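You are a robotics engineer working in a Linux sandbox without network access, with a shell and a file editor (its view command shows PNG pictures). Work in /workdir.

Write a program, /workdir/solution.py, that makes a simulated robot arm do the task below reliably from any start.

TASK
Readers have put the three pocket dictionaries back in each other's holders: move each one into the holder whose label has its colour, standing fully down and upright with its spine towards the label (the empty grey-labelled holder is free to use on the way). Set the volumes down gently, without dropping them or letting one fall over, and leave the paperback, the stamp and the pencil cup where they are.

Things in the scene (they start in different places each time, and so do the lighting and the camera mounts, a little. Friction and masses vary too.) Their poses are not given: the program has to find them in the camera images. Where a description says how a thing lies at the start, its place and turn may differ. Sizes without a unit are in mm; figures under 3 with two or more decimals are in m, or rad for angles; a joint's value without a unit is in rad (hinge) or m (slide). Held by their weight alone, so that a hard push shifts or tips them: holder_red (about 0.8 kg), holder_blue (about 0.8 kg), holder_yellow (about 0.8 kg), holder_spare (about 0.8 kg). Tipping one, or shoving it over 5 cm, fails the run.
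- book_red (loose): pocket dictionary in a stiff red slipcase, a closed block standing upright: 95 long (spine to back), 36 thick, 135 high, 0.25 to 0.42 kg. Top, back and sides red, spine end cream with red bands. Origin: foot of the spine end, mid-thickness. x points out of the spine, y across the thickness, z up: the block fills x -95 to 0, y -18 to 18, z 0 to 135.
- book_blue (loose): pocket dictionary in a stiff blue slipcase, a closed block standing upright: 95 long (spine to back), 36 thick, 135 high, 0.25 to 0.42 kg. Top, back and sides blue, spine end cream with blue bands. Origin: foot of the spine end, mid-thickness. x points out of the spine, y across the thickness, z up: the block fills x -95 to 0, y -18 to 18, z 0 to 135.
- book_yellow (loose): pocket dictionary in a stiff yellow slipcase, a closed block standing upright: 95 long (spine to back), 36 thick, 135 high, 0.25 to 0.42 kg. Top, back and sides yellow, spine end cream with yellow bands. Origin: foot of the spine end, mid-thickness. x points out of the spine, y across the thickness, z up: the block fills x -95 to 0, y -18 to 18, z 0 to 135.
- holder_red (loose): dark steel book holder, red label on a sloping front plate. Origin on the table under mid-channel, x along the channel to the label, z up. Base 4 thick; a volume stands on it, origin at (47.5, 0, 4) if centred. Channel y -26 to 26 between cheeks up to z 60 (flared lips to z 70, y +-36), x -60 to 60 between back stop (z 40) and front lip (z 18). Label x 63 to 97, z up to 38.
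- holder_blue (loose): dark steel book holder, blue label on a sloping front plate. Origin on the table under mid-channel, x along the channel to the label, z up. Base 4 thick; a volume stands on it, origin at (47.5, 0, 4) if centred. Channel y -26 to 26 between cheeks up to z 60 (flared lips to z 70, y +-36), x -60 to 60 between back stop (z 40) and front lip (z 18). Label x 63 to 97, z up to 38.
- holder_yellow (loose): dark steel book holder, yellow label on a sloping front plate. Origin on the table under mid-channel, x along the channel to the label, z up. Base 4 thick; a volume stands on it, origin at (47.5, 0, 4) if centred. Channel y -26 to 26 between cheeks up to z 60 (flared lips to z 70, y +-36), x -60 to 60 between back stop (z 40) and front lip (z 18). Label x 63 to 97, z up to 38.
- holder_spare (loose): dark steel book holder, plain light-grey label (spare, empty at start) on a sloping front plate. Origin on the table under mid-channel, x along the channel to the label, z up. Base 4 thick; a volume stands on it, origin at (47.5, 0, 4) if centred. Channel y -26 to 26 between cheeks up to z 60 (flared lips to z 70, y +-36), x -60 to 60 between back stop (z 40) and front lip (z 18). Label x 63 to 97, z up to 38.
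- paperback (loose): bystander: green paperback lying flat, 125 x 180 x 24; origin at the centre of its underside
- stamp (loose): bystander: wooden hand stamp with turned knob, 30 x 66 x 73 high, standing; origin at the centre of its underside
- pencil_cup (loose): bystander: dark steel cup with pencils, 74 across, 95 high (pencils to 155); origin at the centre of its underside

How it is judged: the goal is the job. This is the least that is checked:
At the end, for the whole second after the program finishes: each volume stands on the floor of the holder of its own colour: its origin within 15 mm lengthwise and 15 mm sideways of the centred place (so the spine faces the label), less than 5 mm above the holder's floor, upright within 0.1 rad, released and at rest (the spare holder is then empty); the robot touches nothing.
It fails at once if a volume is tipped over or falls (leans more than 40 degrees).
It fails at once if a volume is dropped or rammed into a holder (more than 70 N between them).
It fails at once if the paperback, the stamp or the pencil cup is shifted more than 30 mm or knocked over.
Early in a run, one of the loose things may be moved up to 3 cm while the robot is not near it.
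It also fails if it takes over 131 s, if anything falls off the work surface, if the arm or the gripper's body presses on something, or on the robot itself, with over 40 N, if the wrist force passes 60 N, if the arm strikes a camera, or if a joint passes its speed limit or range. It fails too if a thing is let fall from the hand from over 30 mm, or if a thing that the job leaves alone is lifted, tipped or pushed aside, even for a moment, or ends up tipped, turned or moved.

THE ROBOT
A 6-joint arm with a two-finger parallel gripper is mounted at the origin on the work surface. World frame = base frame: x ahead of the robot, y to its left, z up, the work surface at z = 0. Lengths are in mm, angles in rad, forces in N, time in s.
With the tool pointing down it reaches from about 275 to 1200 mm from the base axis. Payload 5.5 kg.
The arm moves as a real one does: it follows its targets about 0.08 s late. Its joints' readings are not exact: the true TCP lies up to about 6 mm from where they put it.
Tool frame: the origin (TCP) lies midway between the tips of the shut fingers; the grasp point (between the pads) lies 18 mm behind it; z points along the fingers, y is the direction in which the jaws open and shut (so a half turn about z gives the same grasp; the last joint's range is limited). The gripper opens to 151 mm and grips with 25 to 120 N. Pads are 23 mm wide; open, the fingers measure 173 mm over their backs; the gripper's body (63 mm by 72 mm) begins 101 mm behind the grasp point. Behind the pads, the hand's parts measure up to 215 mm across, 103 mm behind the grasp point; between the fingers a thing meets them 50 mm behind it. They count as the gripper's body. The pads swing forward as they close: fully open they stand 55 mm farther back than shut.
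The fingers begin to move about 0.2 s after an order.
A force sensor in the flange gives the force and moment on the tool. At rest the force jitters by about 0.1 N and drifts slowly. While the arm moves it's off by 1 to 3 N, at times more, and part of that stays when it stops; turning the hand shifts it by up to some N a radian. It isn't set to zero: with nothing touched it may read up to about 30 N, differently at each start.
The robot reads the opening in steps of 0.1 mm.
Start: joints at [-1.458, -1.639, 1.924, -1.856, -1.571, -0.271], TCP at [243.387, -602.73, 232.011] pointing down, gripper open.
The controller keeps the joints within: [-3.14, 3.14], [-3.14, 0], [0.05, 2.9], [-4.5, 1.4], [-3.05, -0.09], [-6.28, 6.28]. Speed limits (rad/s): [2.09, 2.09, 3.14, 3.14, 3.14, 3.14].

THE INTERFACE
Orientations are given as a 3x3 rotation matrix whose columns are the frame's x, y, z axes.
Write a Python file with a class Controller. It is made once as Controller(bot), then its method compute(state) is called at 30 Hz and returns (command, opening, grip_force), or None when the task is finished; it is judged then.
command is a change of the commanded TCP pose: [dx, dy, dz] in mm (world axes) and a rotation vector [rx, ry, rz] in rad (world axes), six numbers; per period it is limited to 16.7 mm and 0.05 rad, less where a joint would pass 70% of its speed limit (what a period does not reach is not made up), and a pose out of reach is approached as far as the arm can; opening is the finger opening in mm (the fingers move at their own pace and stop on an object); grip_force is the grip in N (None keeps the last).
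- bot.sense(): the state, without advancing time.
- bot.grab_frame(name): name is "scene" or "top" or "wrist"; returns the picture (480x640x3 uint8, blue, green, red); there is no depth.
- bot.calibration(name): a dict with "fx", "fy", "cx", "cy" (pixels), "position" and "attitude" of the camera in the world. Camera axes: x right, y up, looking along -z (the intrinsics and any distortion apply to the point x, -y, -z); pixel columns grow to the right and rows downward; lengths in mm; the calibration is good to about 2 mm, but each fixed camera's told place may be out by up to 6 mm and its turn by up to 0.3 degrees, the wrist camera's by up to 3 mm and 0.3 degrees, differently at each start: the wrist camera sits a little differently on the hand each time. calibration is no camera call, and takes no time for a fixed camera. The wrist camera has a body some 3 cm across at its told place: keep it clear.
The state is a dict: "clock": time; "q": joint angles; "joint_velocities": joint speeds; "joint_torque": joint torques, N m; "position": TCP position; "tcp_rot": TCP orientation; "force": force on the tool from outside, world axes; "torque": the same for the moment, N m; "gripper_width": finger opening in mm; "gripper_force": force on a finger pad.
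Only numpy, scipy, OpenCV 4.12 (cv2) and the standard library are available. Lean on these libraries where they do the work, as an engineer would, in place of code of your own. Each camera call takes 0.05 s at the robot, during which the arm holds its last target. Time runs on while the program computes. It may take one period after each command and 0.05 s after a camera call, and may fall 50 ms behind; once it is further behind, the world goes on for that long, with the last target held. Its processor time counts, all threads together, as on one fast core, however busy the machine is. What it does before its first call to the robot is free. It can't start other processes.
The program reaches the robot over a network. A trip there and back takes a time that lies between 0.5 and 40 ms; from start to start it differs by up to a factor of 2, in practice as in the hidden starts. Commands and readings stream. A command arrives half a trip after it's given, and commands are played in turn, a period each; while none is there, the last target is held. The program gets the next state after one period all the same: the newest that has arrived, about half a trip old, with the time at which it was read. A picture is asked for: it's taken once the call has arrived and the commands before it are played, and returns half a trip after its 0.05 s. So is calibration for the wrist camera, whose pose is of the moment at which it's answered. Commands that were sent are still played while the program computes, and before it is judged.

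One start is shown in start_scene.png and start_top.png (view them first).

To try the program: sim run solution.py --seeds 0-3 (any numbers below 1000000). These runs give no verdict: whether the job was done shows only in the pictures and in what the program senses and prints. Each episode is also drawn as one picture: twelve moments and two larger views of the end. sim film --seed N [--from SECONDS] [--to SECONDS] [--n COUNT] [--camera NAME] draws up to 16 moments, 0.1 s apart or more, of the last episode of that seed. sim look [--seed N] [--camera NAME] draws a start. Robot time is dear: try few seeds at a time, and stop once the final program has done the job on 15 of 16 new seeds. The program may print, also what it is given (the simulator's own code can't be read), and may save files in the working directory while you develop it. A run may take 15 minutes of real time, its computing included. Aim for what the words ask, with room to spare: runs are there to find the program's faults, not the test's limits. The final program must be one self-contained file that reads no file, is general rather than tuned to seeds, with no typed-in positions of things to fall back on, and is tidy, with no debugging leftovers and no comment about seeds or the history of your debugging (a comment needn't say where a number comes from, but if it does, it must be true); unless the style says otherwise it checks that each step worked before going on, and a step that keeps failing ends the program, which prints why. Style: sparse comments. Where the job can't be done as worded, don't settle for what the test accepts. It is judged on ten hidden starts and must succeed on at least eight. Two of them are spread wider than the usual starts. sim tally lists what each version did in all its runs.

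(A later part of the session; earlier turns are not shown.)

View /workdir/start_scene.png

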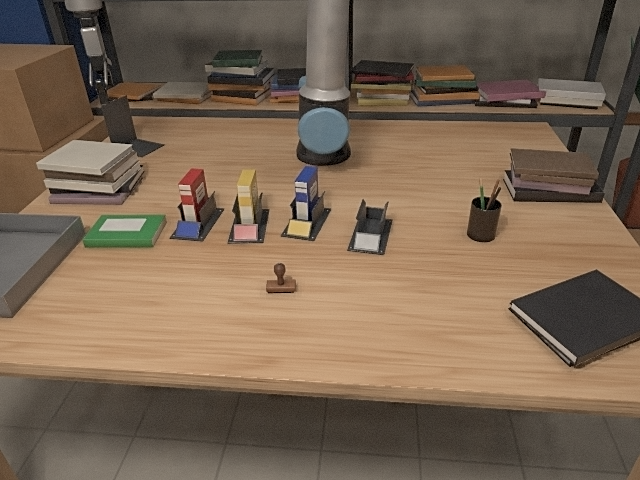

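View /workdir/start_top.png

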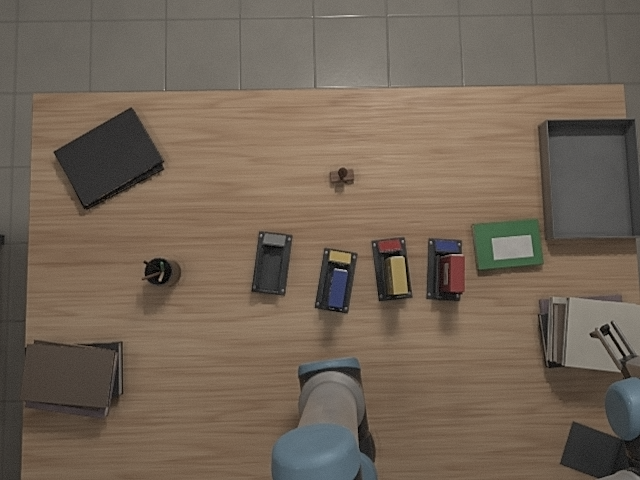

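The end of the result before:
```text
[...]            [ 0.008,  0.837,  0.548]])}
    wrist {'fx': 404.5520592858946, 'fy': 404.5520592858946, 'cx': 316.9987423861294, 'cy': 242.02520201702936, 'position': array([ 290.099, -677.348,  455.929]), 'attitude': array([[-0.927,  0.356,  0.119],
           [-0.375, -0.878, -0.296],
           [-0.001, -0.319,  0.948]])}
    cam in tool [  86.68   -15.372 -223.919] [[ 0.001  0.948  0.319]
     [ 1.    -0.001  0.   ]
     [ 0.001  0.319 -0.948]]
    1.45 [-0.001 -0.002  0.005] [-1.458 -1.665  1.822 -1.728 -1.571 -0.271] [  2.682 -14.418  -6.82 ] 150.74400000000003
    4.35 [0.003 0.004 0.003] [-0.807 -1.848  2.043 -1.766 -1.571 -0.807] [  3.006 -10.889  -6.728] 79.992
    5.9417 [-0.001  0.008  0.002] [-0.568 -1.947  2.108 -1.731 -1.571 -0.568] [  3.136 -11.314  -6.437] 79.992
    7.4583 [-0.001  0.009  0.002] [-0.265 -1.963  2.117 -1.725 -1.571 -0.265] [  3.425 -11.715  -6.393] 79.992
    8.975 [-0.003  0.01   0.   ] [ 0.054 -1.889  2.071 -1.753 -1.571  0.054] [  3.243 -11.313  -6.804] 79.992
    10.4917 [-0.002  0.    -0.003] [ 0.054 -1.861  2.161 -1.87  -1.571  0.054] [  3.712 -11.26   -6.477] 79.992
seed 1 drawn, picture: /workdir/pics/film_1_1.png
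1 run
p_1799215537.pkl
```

```bash
cd /workdir; python3 -c "
import cv2,numpy as np,pickle,glob
D=pickle.load(open(glob.glob('data/p_*')[0],'rb'))
I=[d[1] for d in D[3:]]
for d in D:
  if d[0]=='wrist':
    R=d[3]['tcp_rot'];print(R.T@(d[2]['position']-d[3]['position']),d[2]['fx'],d[2].keys())
cv2.imwrite('m.png',np.vstack([np.hstack(I[:3]),np.hstack(I[3:6])]))"
```

View /workdir/m.png

```text
[  86.68002101  -15.37250171 -223.91755651] 404.5520592858946 dict_keys(['fx', 'fy', 'cx', 'cy', 'position', 'attitude'])
[  86.68060769  -15.37193517 -223.9193938 ] 404.5520592858946 dict_keys(['fx', 'fy', 'cx', 'cy', 'position', 'attitude'])
[  86.68023424  -15.37319078 -223.9178381 ] 404.5520592858946 dict_keys(['fx', 'fy', 'cx', 'cy', 'position', 'attitude'])
[  86.6799325   -15.3738022  -223.91592174] 404.5520592858946 dict_keys(['fx', 'fy', 'cx', 'cy', 'position', 'attitude'])
[  86.68207428  -15.37085912 -223.9200557 ] 404.5520592858946 dict_keys(['fx', 'fy', 'cx', 'cy', 'position', 'attitude'])
[  86.67986058  -15.3726051  -223.91941783] 404.5520592858946 dict_keys(['fx', 'fy', 'cx', 'cy', 'position', 'attitude'])
```

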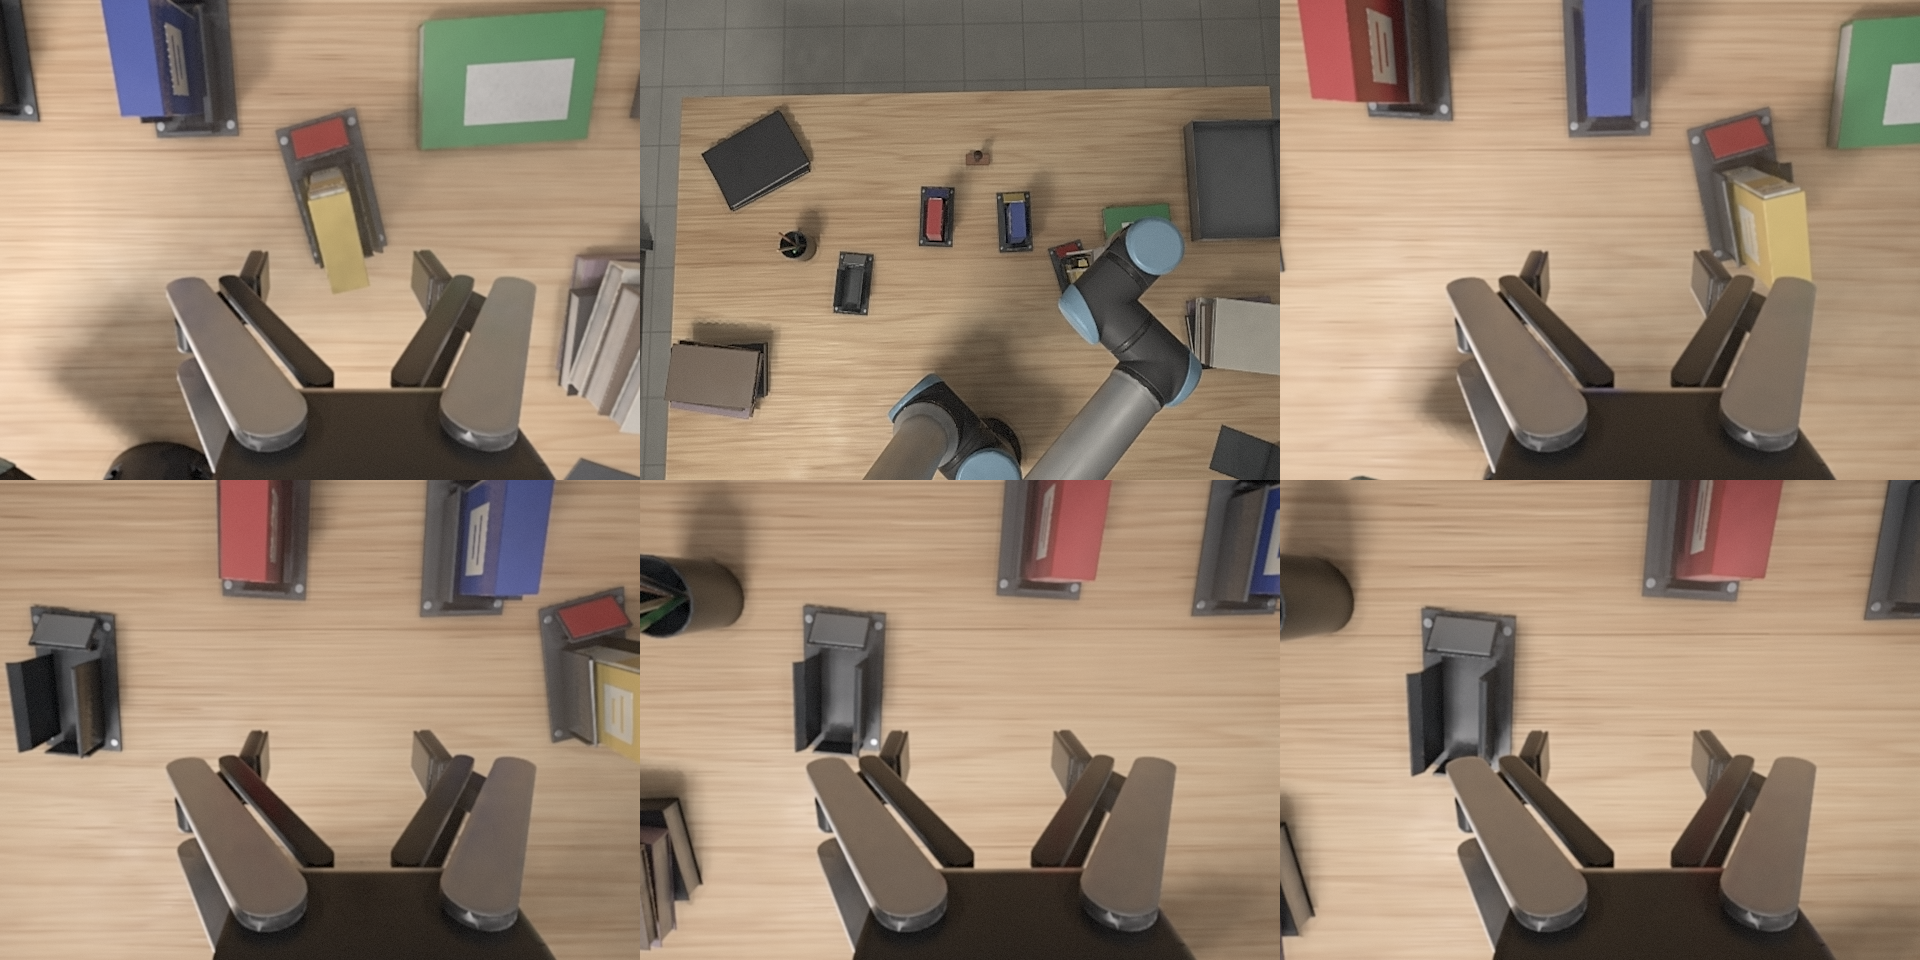

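```bash
cd /workdir; cat > u.py <<'E'
import cv2,numpy as np,pickle,glob
def proj(c,P):
    q=(np.asarray(P,float)-c['position'])@c['attitude']
    return np.stack([c['cx']+c['fx']*q[...,0]/-q[...,2],c['cy']+c['fy']*q[...,1]/q[...,2]],-1)
def rect(im,c,x,y,z,s=2,hx=130,hy=100):
    X,Y=np.meshgrid(x+np.arange(hx,-hx,-1/s),y+np.arange(hy,-hy,-1/s),indexing='ij')
    uv=proj(c,np.stack([X,Y,X*0+z],-1)).astype('f4')
    return cv2.remap(im,uv[...,0],uv[...,1],cv2.INTER_CUBIC)
E
python3 -c "
from u import *
D=pickle.load(open(glob.glob('data/p_*')[0],'rb'))
def g(i,x,y):
  r=rect(D[i][1],D[i][2],x,y,4)
  for k in range(0,520,40): r[k,::4]=(0,255,0)
  for k in range(0,400,40): r[::4,k]=(0,255,0)
  return r
cv2.imwrite('m.png',np.vstack([np.hstack([g(i,450,350) for i in (0,6,7,8)]),np.hstack([g(i,450,-250) for i in (0,3,5,6)])]))"
```

View /workdir/m.png

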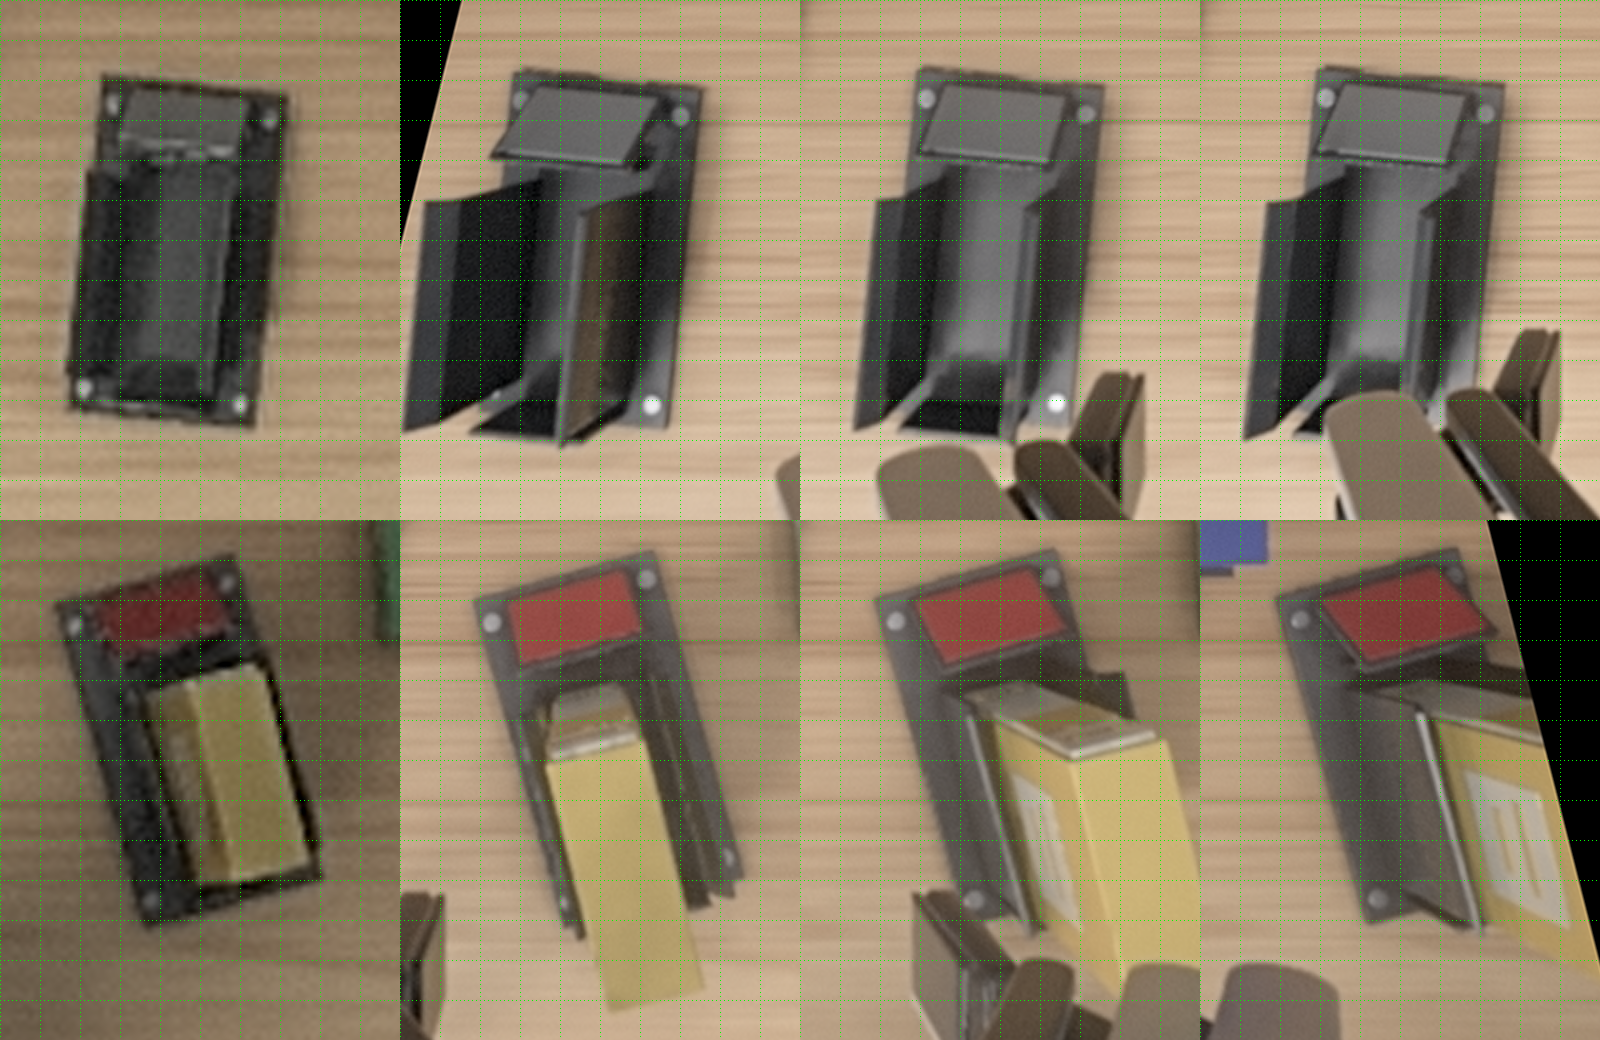

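```bash
cd /workdir; for s in $(seq 10 45); do for c in top scene; do f=$(sim look --seed $s --camera $c | awk '{print $2}'); cp $f data/${c}_$s.png; done; done; python3 -c "
import cv2,numpy as np
for n,sl in(('top',np.s_[130:370,120:560]),('scene',np.s_[120:320,110:550])):
  I=[cv2.imread(f'data/{n}_{i}.png')[sl] for i in range(10,46)]
  cv2.imwrite(f'm_{n}.png',np.vstack([np.hstack(I[k:k+4]) for k in range(0,36,4)]))"
```

View /workdir/m_top.png

View /workdir/m_scene.png

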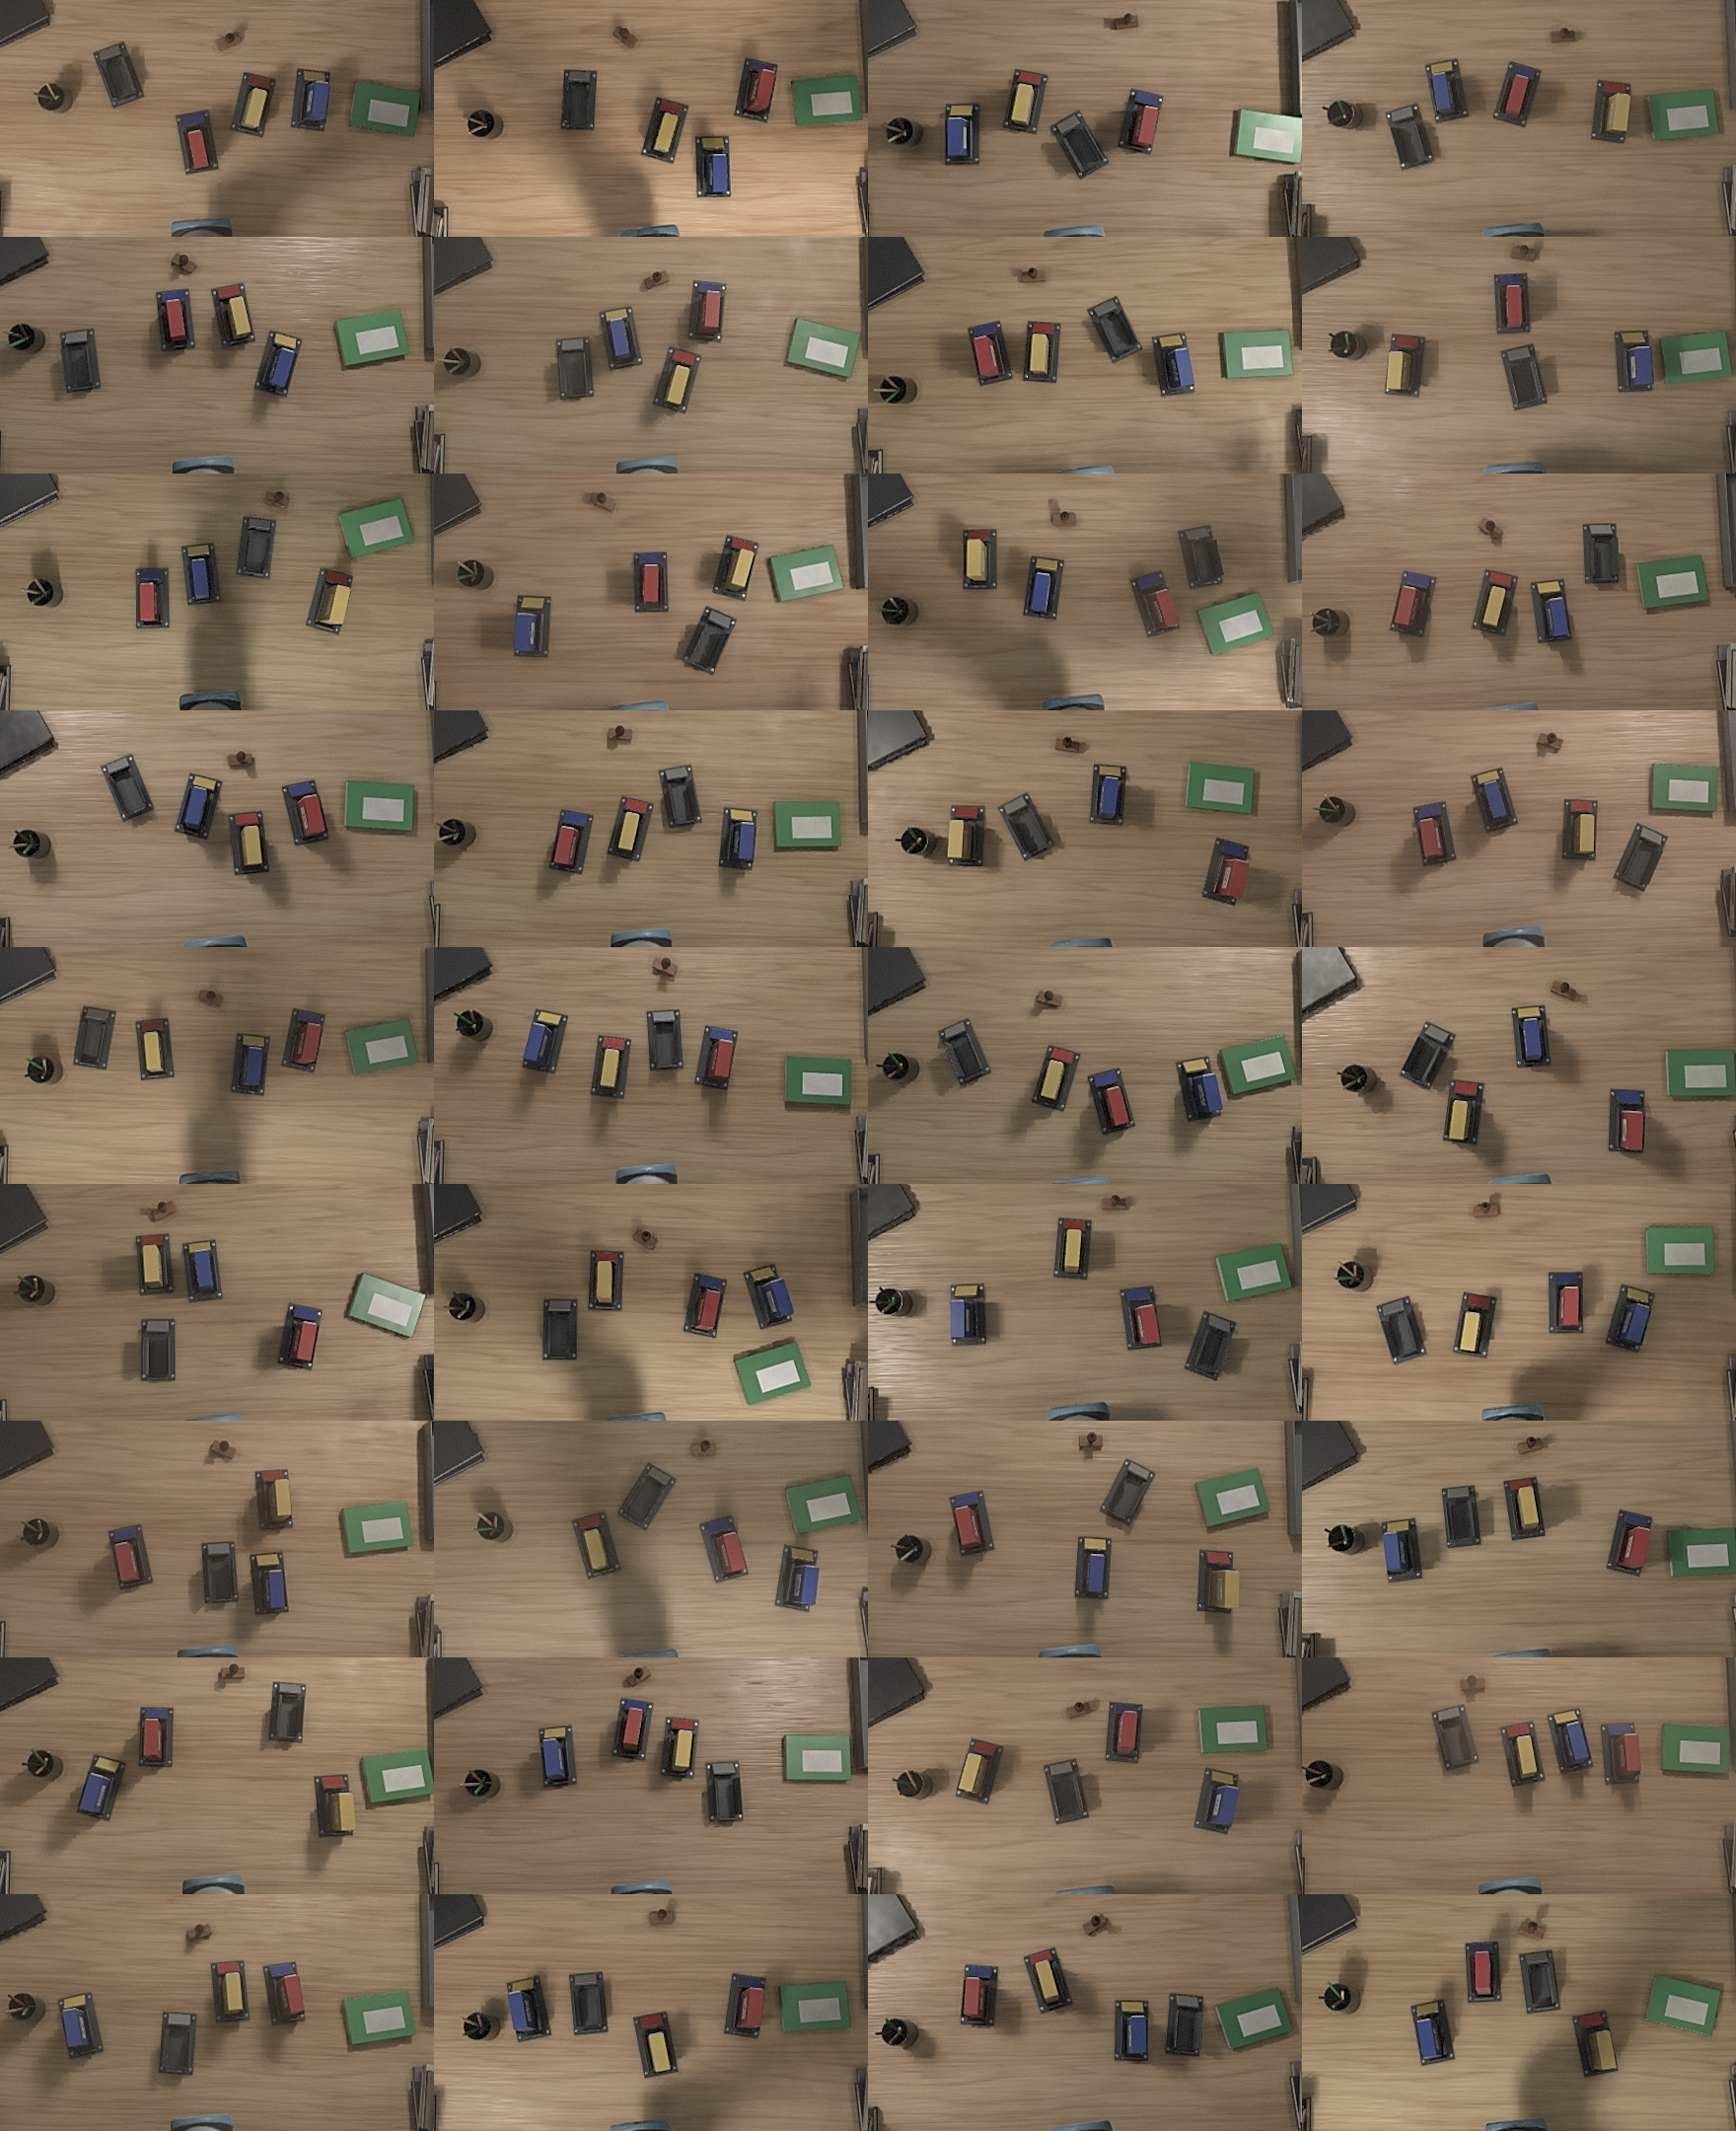

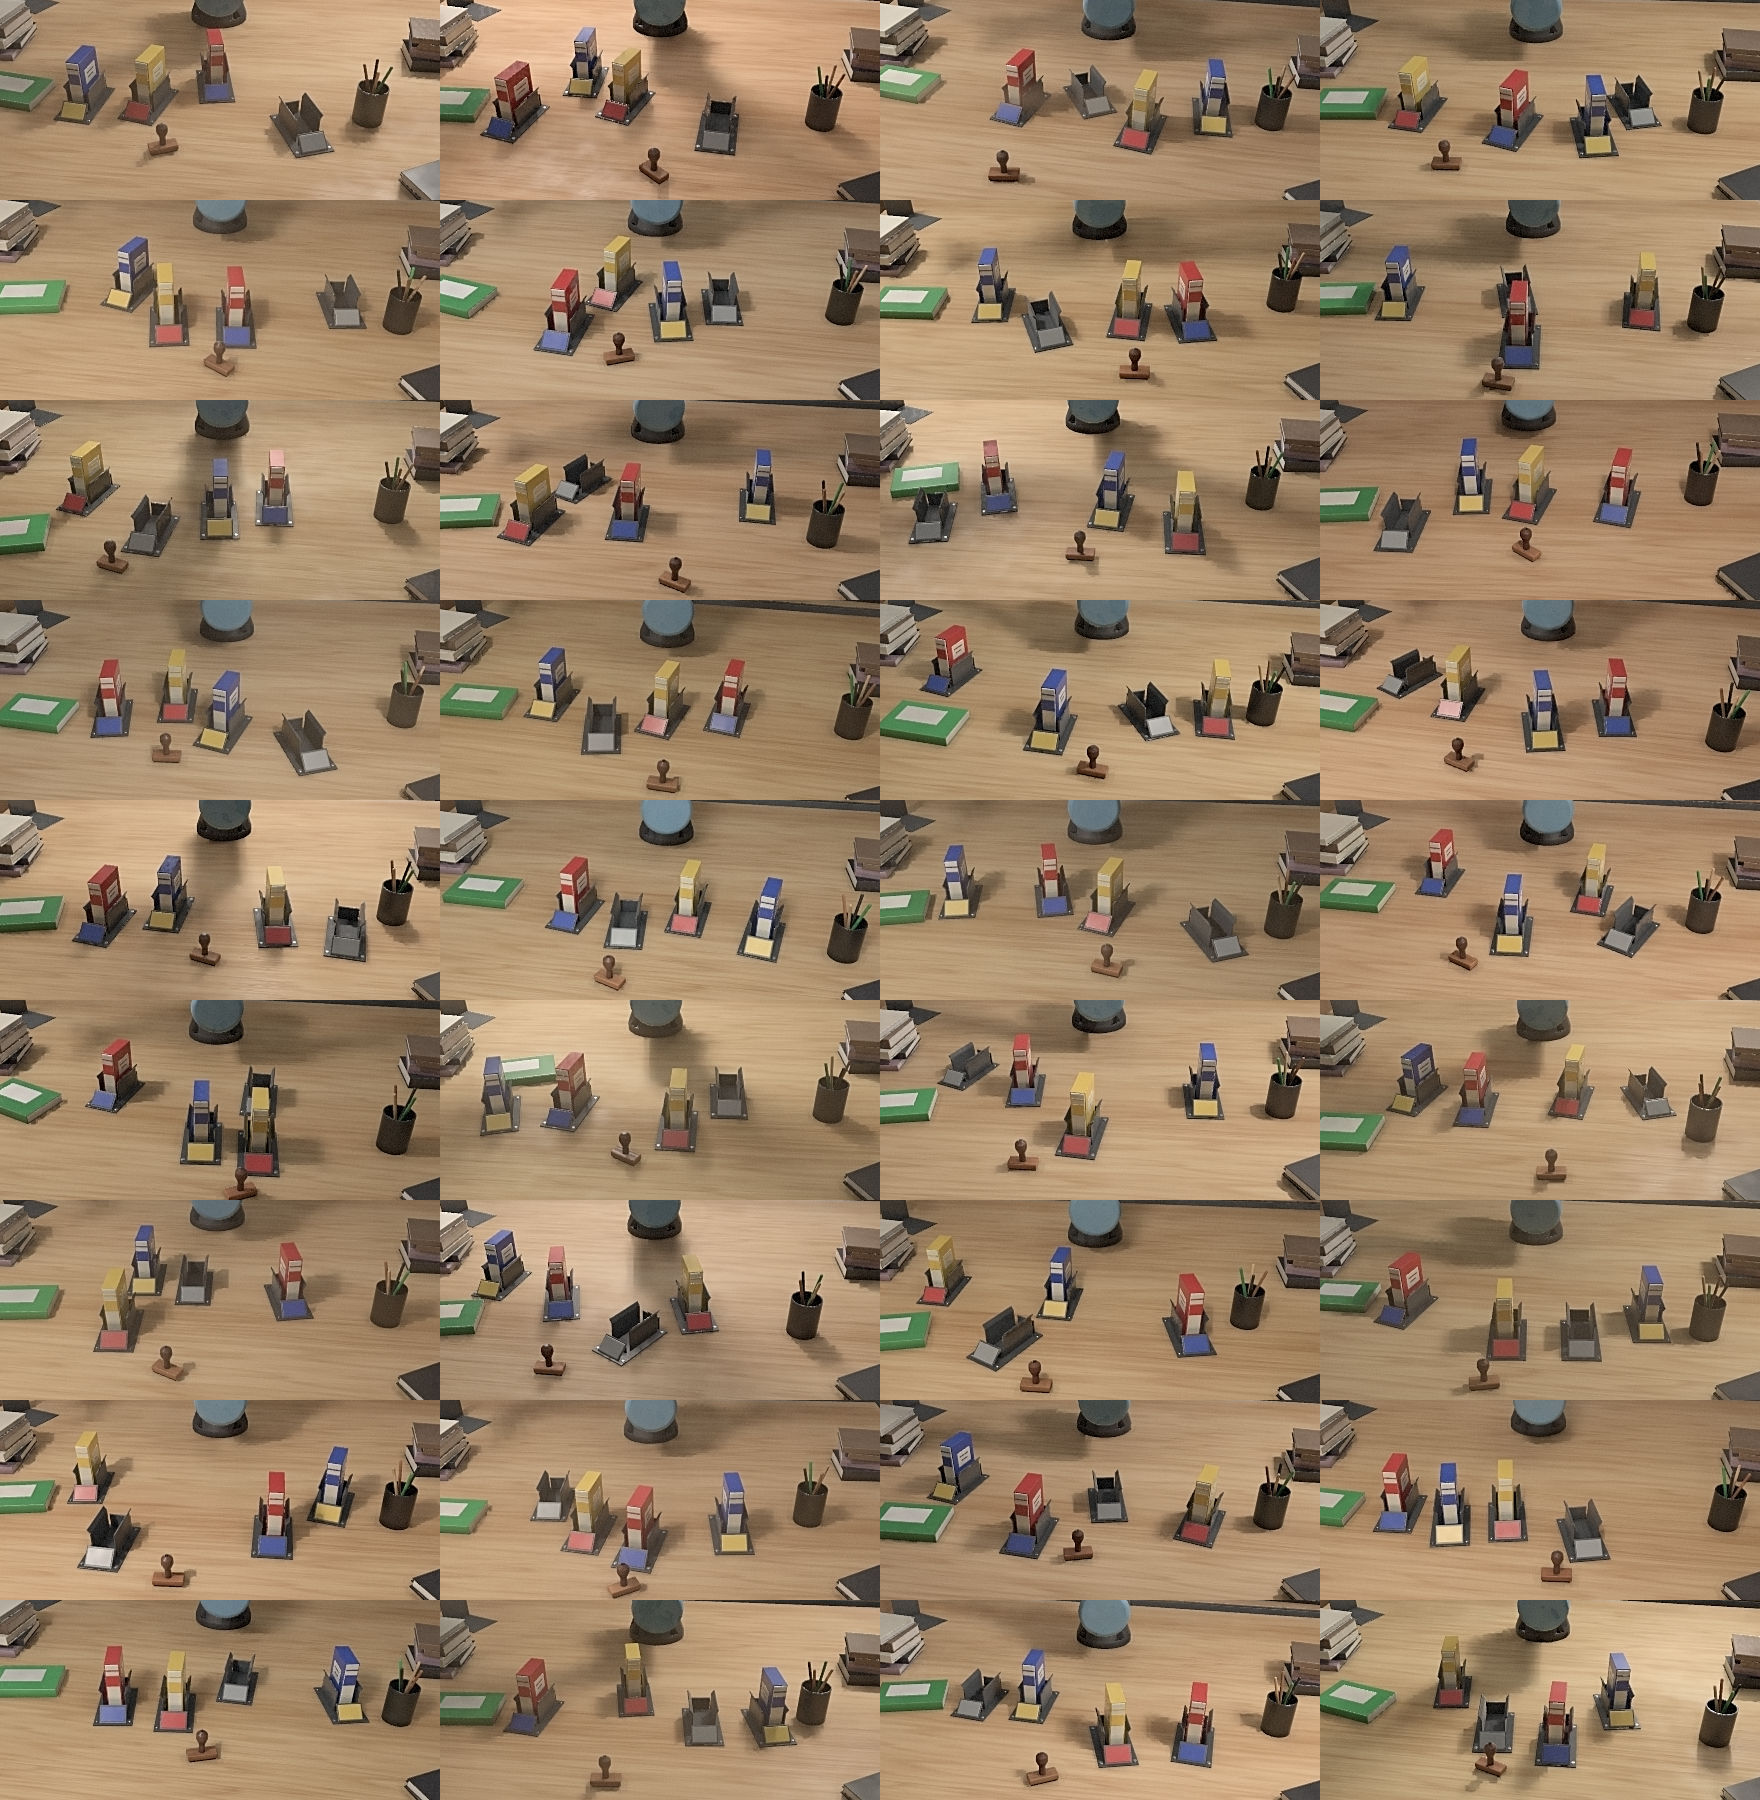

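```bash
cd /workdir; cat > vis.py <<'E'
from collections import namedtuple

import cv2
import numpy as np
from scipy.ndimage import gaussian_filter1d
from scipy.optimize import least_squares
from scipy.spatial.transform import Rotation

BOOK_LENGTH, BOOK_WIDTH, BOOK_HEIGHT = 95.0, 36.0, 135.0
FLOOR_Z = 4.0
BOOK_TOP = FLOOR_Z + BOOK_HEIGHT
PLATE = (-68.0, 102.0, 47.0)  # holder base plate: back x, front x, half width
HUES = {"red": 0.0, "yellow": 48.0, "blue": 230.0}

View = namedtuple("View", "image camera")


def turn(yaw):
    return Rotation.from_euler("z", yaw).as_matrix()


def to_world(pose, points):
    """Poses on the table are (x, y, yaw)."""
    return np.asarray(points, float) @ turn(pose[2]).T + [pose[0], pose[1], 0.0]


def to_local(pose, points):
    return (np.asarray(points, float) - [pose[0], pose[1], 0.0]) @ turn(pose[2])


def sample(view, points):
    """Colours at a 2-D array of world points; NaN outside the picture."""
    cam = view.camera
    p = (points - cam["position"]) @ cam["attitude"]
    u = (cam["cx"] - cam["fx"] * p[..., 0] / p[..., 2]).astype(np.float32)
    v = (cam["cy"] + cam["fy"] * p[..., 1] / p[..., 2]).astype(np.float32)
    return cv2.remap(view.image, u, v, cv2.INTER_LINEAR, borderValue=(np.nan,) * 3)


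def grid(xs, ys, z):
    x, y = np.meshgrid(xs, ys, indexing="ij")
    return np.dstack([x, y, np.full(x.shape, float(z))])


def chroma(bgr):
    log = np.log(bgr + 4.0)
    return np.stack([log[..., 2] - log[..., 1], log[..., 1] - log[..., 0]], -1)


def plate_template(yaw, step):
    """Weights that reward a plate-sized patch with bare table round it."""
    back, front, half = PLATE
    n = int(135 / step)
    axis = np.arange(-n, n + 1) * step
    p = grid(axis, axis, 0) @ turn(yaw)
    gap = np.maximum(np.maximum(back - p[..., 0], p[..., 0] - front), abs(p[..., 1]) - half)
    inside = np.clip(-gap / step, 0, 1) * np.where(gap > -20, 1.0, 0.4)
    ring = np.clip(gap / step, 0, 1) * (gap < 20)
    return (inside / inside.sum() - ring / ring.sum()).astype(np.float32)


def find_plates(view, xs, ys, yaws, count):
    """The best-matching holder poses in a table region, as (score, pose)."""
    step = xs[1] - xs[0]
    tint = cv2.blur(chroma(sample(view, grid(xs, ys, FLOOR_Z))), (1, 1))
    wood = np.nanmedian(tint[(tint[..., 0] > 0.08) & (tint[..., 1] > 0.1)], axis=0)
    other = np.clip(np.linalg.norm(tint - wood, axis=-1) / np.linalg.norm(wood) * 2.5 - 0.75, 0, 1)
    other[tint[..., 0] < -0.2 * 1] *= (tint[..., 1] < 0.1)[tint[..., 0] < -0.2]
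    other = np.nan_to_num(other, nan=0.3).astype(np.float32)
    scores = np.array([cv2.filter2D(other, -1, plate_template(a, step), borderType=cv2.BORDER_REPLICATE) for a in yaws])
    best, which = scores.max(0), scores.argmax(0)
    found = []
    for _ in range(count):
        i, j = np.unravel_index(best.argmax(), best.shape)
        found.append((best[i, j], np.array([xs[i], ys[j], yaws[which[i, j]]])))
        best[np.hypot(*np.meshgrid(xs - xs[i], ys - ys[j], indexing="ij")) < 90] = -1
    return found,other
E
cat > t1.py <<'E'
from vis import *
import u,pickle,glob,time
D=pickle.load(open(glob.glob('data/p_*')[0],'rb')); c=D[0][2]
O=[]
for s in range(10,46):
    v=View(cv2.imread(f'data/top_{s}.png').astype('f4'),c); t=time.process_time()
    xs=np.arange(200,950,4.);ys=np.arange(-620,620,4.)
    f,o=find_plates(v,xs,ys,np.arange(-1.2,1.21,.1),6)
    print(s,np.round([a for a,b in f],2),round(time.process_time()-t,2))
    o=cv2.cvtColor((o*200).astype('u1'),8)
    for k,(a,p) in enumerate(f):
        P=to_world(p,[[-68,47,0],[102,47,0],[102,-47,0],[-68,-47,0]])
        cv2.polylines(o,[np.int32(np.c_[(P[:,1]-ys[0])/4,(P[:,0]-xs[0])/4].round())],1,(0,255,0) if k<4 else (0,0,255))
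    O.append(o[::-1,::-1])
cv2.imwrite('m.png',np.vstack([np.hstack(O[k:k+6]) for k in range(0,36,6)]))
E
python3 t1.py
```

View /workdir/m.png

```text
10 [0.84 0.68 0.68 0.62 0.49 0.47] 0.17
11 [0.89 0.84 0.81 0.71 0.55 0.44] 0.13
12 [0.93 0.93 0.87 0.77 0.53 0.53] 0.14
13 [0.79 0.78 0.76 0.7  0.5  0.49] 0.14
14 [0.95 0.93 0.86 0.74 0.53 0.51] 0.13
15 [0.82 0.77 0.7  0.59 0.57 0.51] 0.13
16 [0.93 0.9  0.84 0.71 0.52 0.52] 0.13
17 [0.83 0.79 0.77 0.51 0.49 0.46] 0.14
18 [0.92 0.91 0.84 0.77 0.51 0.5 ] 0.14
19 [0.9  0.82 0.82 0.72 0.66 0.49] 0.13
20 [0.84 0.76 0.65 0.55 0.54 0.53] 0.13
21 [0.91 0.84 0.65 0.55 0.5  0.45] 0.13
22 [0.96 0.93 0.88 0.79 0.48 0.46] 0.13
23 [0.92 0.89 0.83 0.75 0.52 0.51] 0.13
24 [0.85 0.83 0.81 0.68 0.5  0.42] 0.14
25 [0.74 0.69 0.65 0.51 0.49 0.47] 0.13
26 [0.88 0.87 0.75 0.64 0.52 0.46] 0.14
27 [0.94 0.9  0.84 0.8  0.51 0.5 ] 0.14
28 [0.91 0.9  0.79 0.76 0.52 0.45] 0.13
29 [0.93 0.9  0.85 0.77 0.46 0.43] 0.13
30 [0.95 0.89 0.82 0.56 0.55 0.51] 0.13
31 [0.9  0.89 0.74 0.68 0.52 0.5 ] 0.13
32 [0.93 0.91 0.86 0.71 0.51 0.51] 0.13
33 [0.94 0.94 0.86 0.78 0.53 0.51] 0.13
34 [0.72 0.65 0.64 0.47 0.44 0.42] 0.12
35 [0.84 0.82 0.68 0.49 0.48 0.47] 0.14
36 [0.9  0.84 0.78 0.57 0.5  0.5 ] 0.14
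37 [0.9  0.9  0.86 0.69 0.52 0.41] 0.15
38 [0.79 0.77 0.63 0.52 0.5  0.48] 0.14
39 [0.9  0.89 0.87 0.71 0.54 0.5 ] 0.14
40 [0.8  0.79 0.77 0.54 0.52 0.4 ] 0.14
41 [0.78 0.61 0.54 0.53 0.51 0.49] 0.15
42 [0.85 0.81 0.7  0.5  0.47 0.47] 0.14
43 [0.93 0.92 0.85 0.75 0.53 0.44] 0.13
44 [0.93 0.91 0.85 0.75 0.52 0.51] 0.14
45 [0.92 0.91 0.84 0.67 0.51 0.49] 0.13
```

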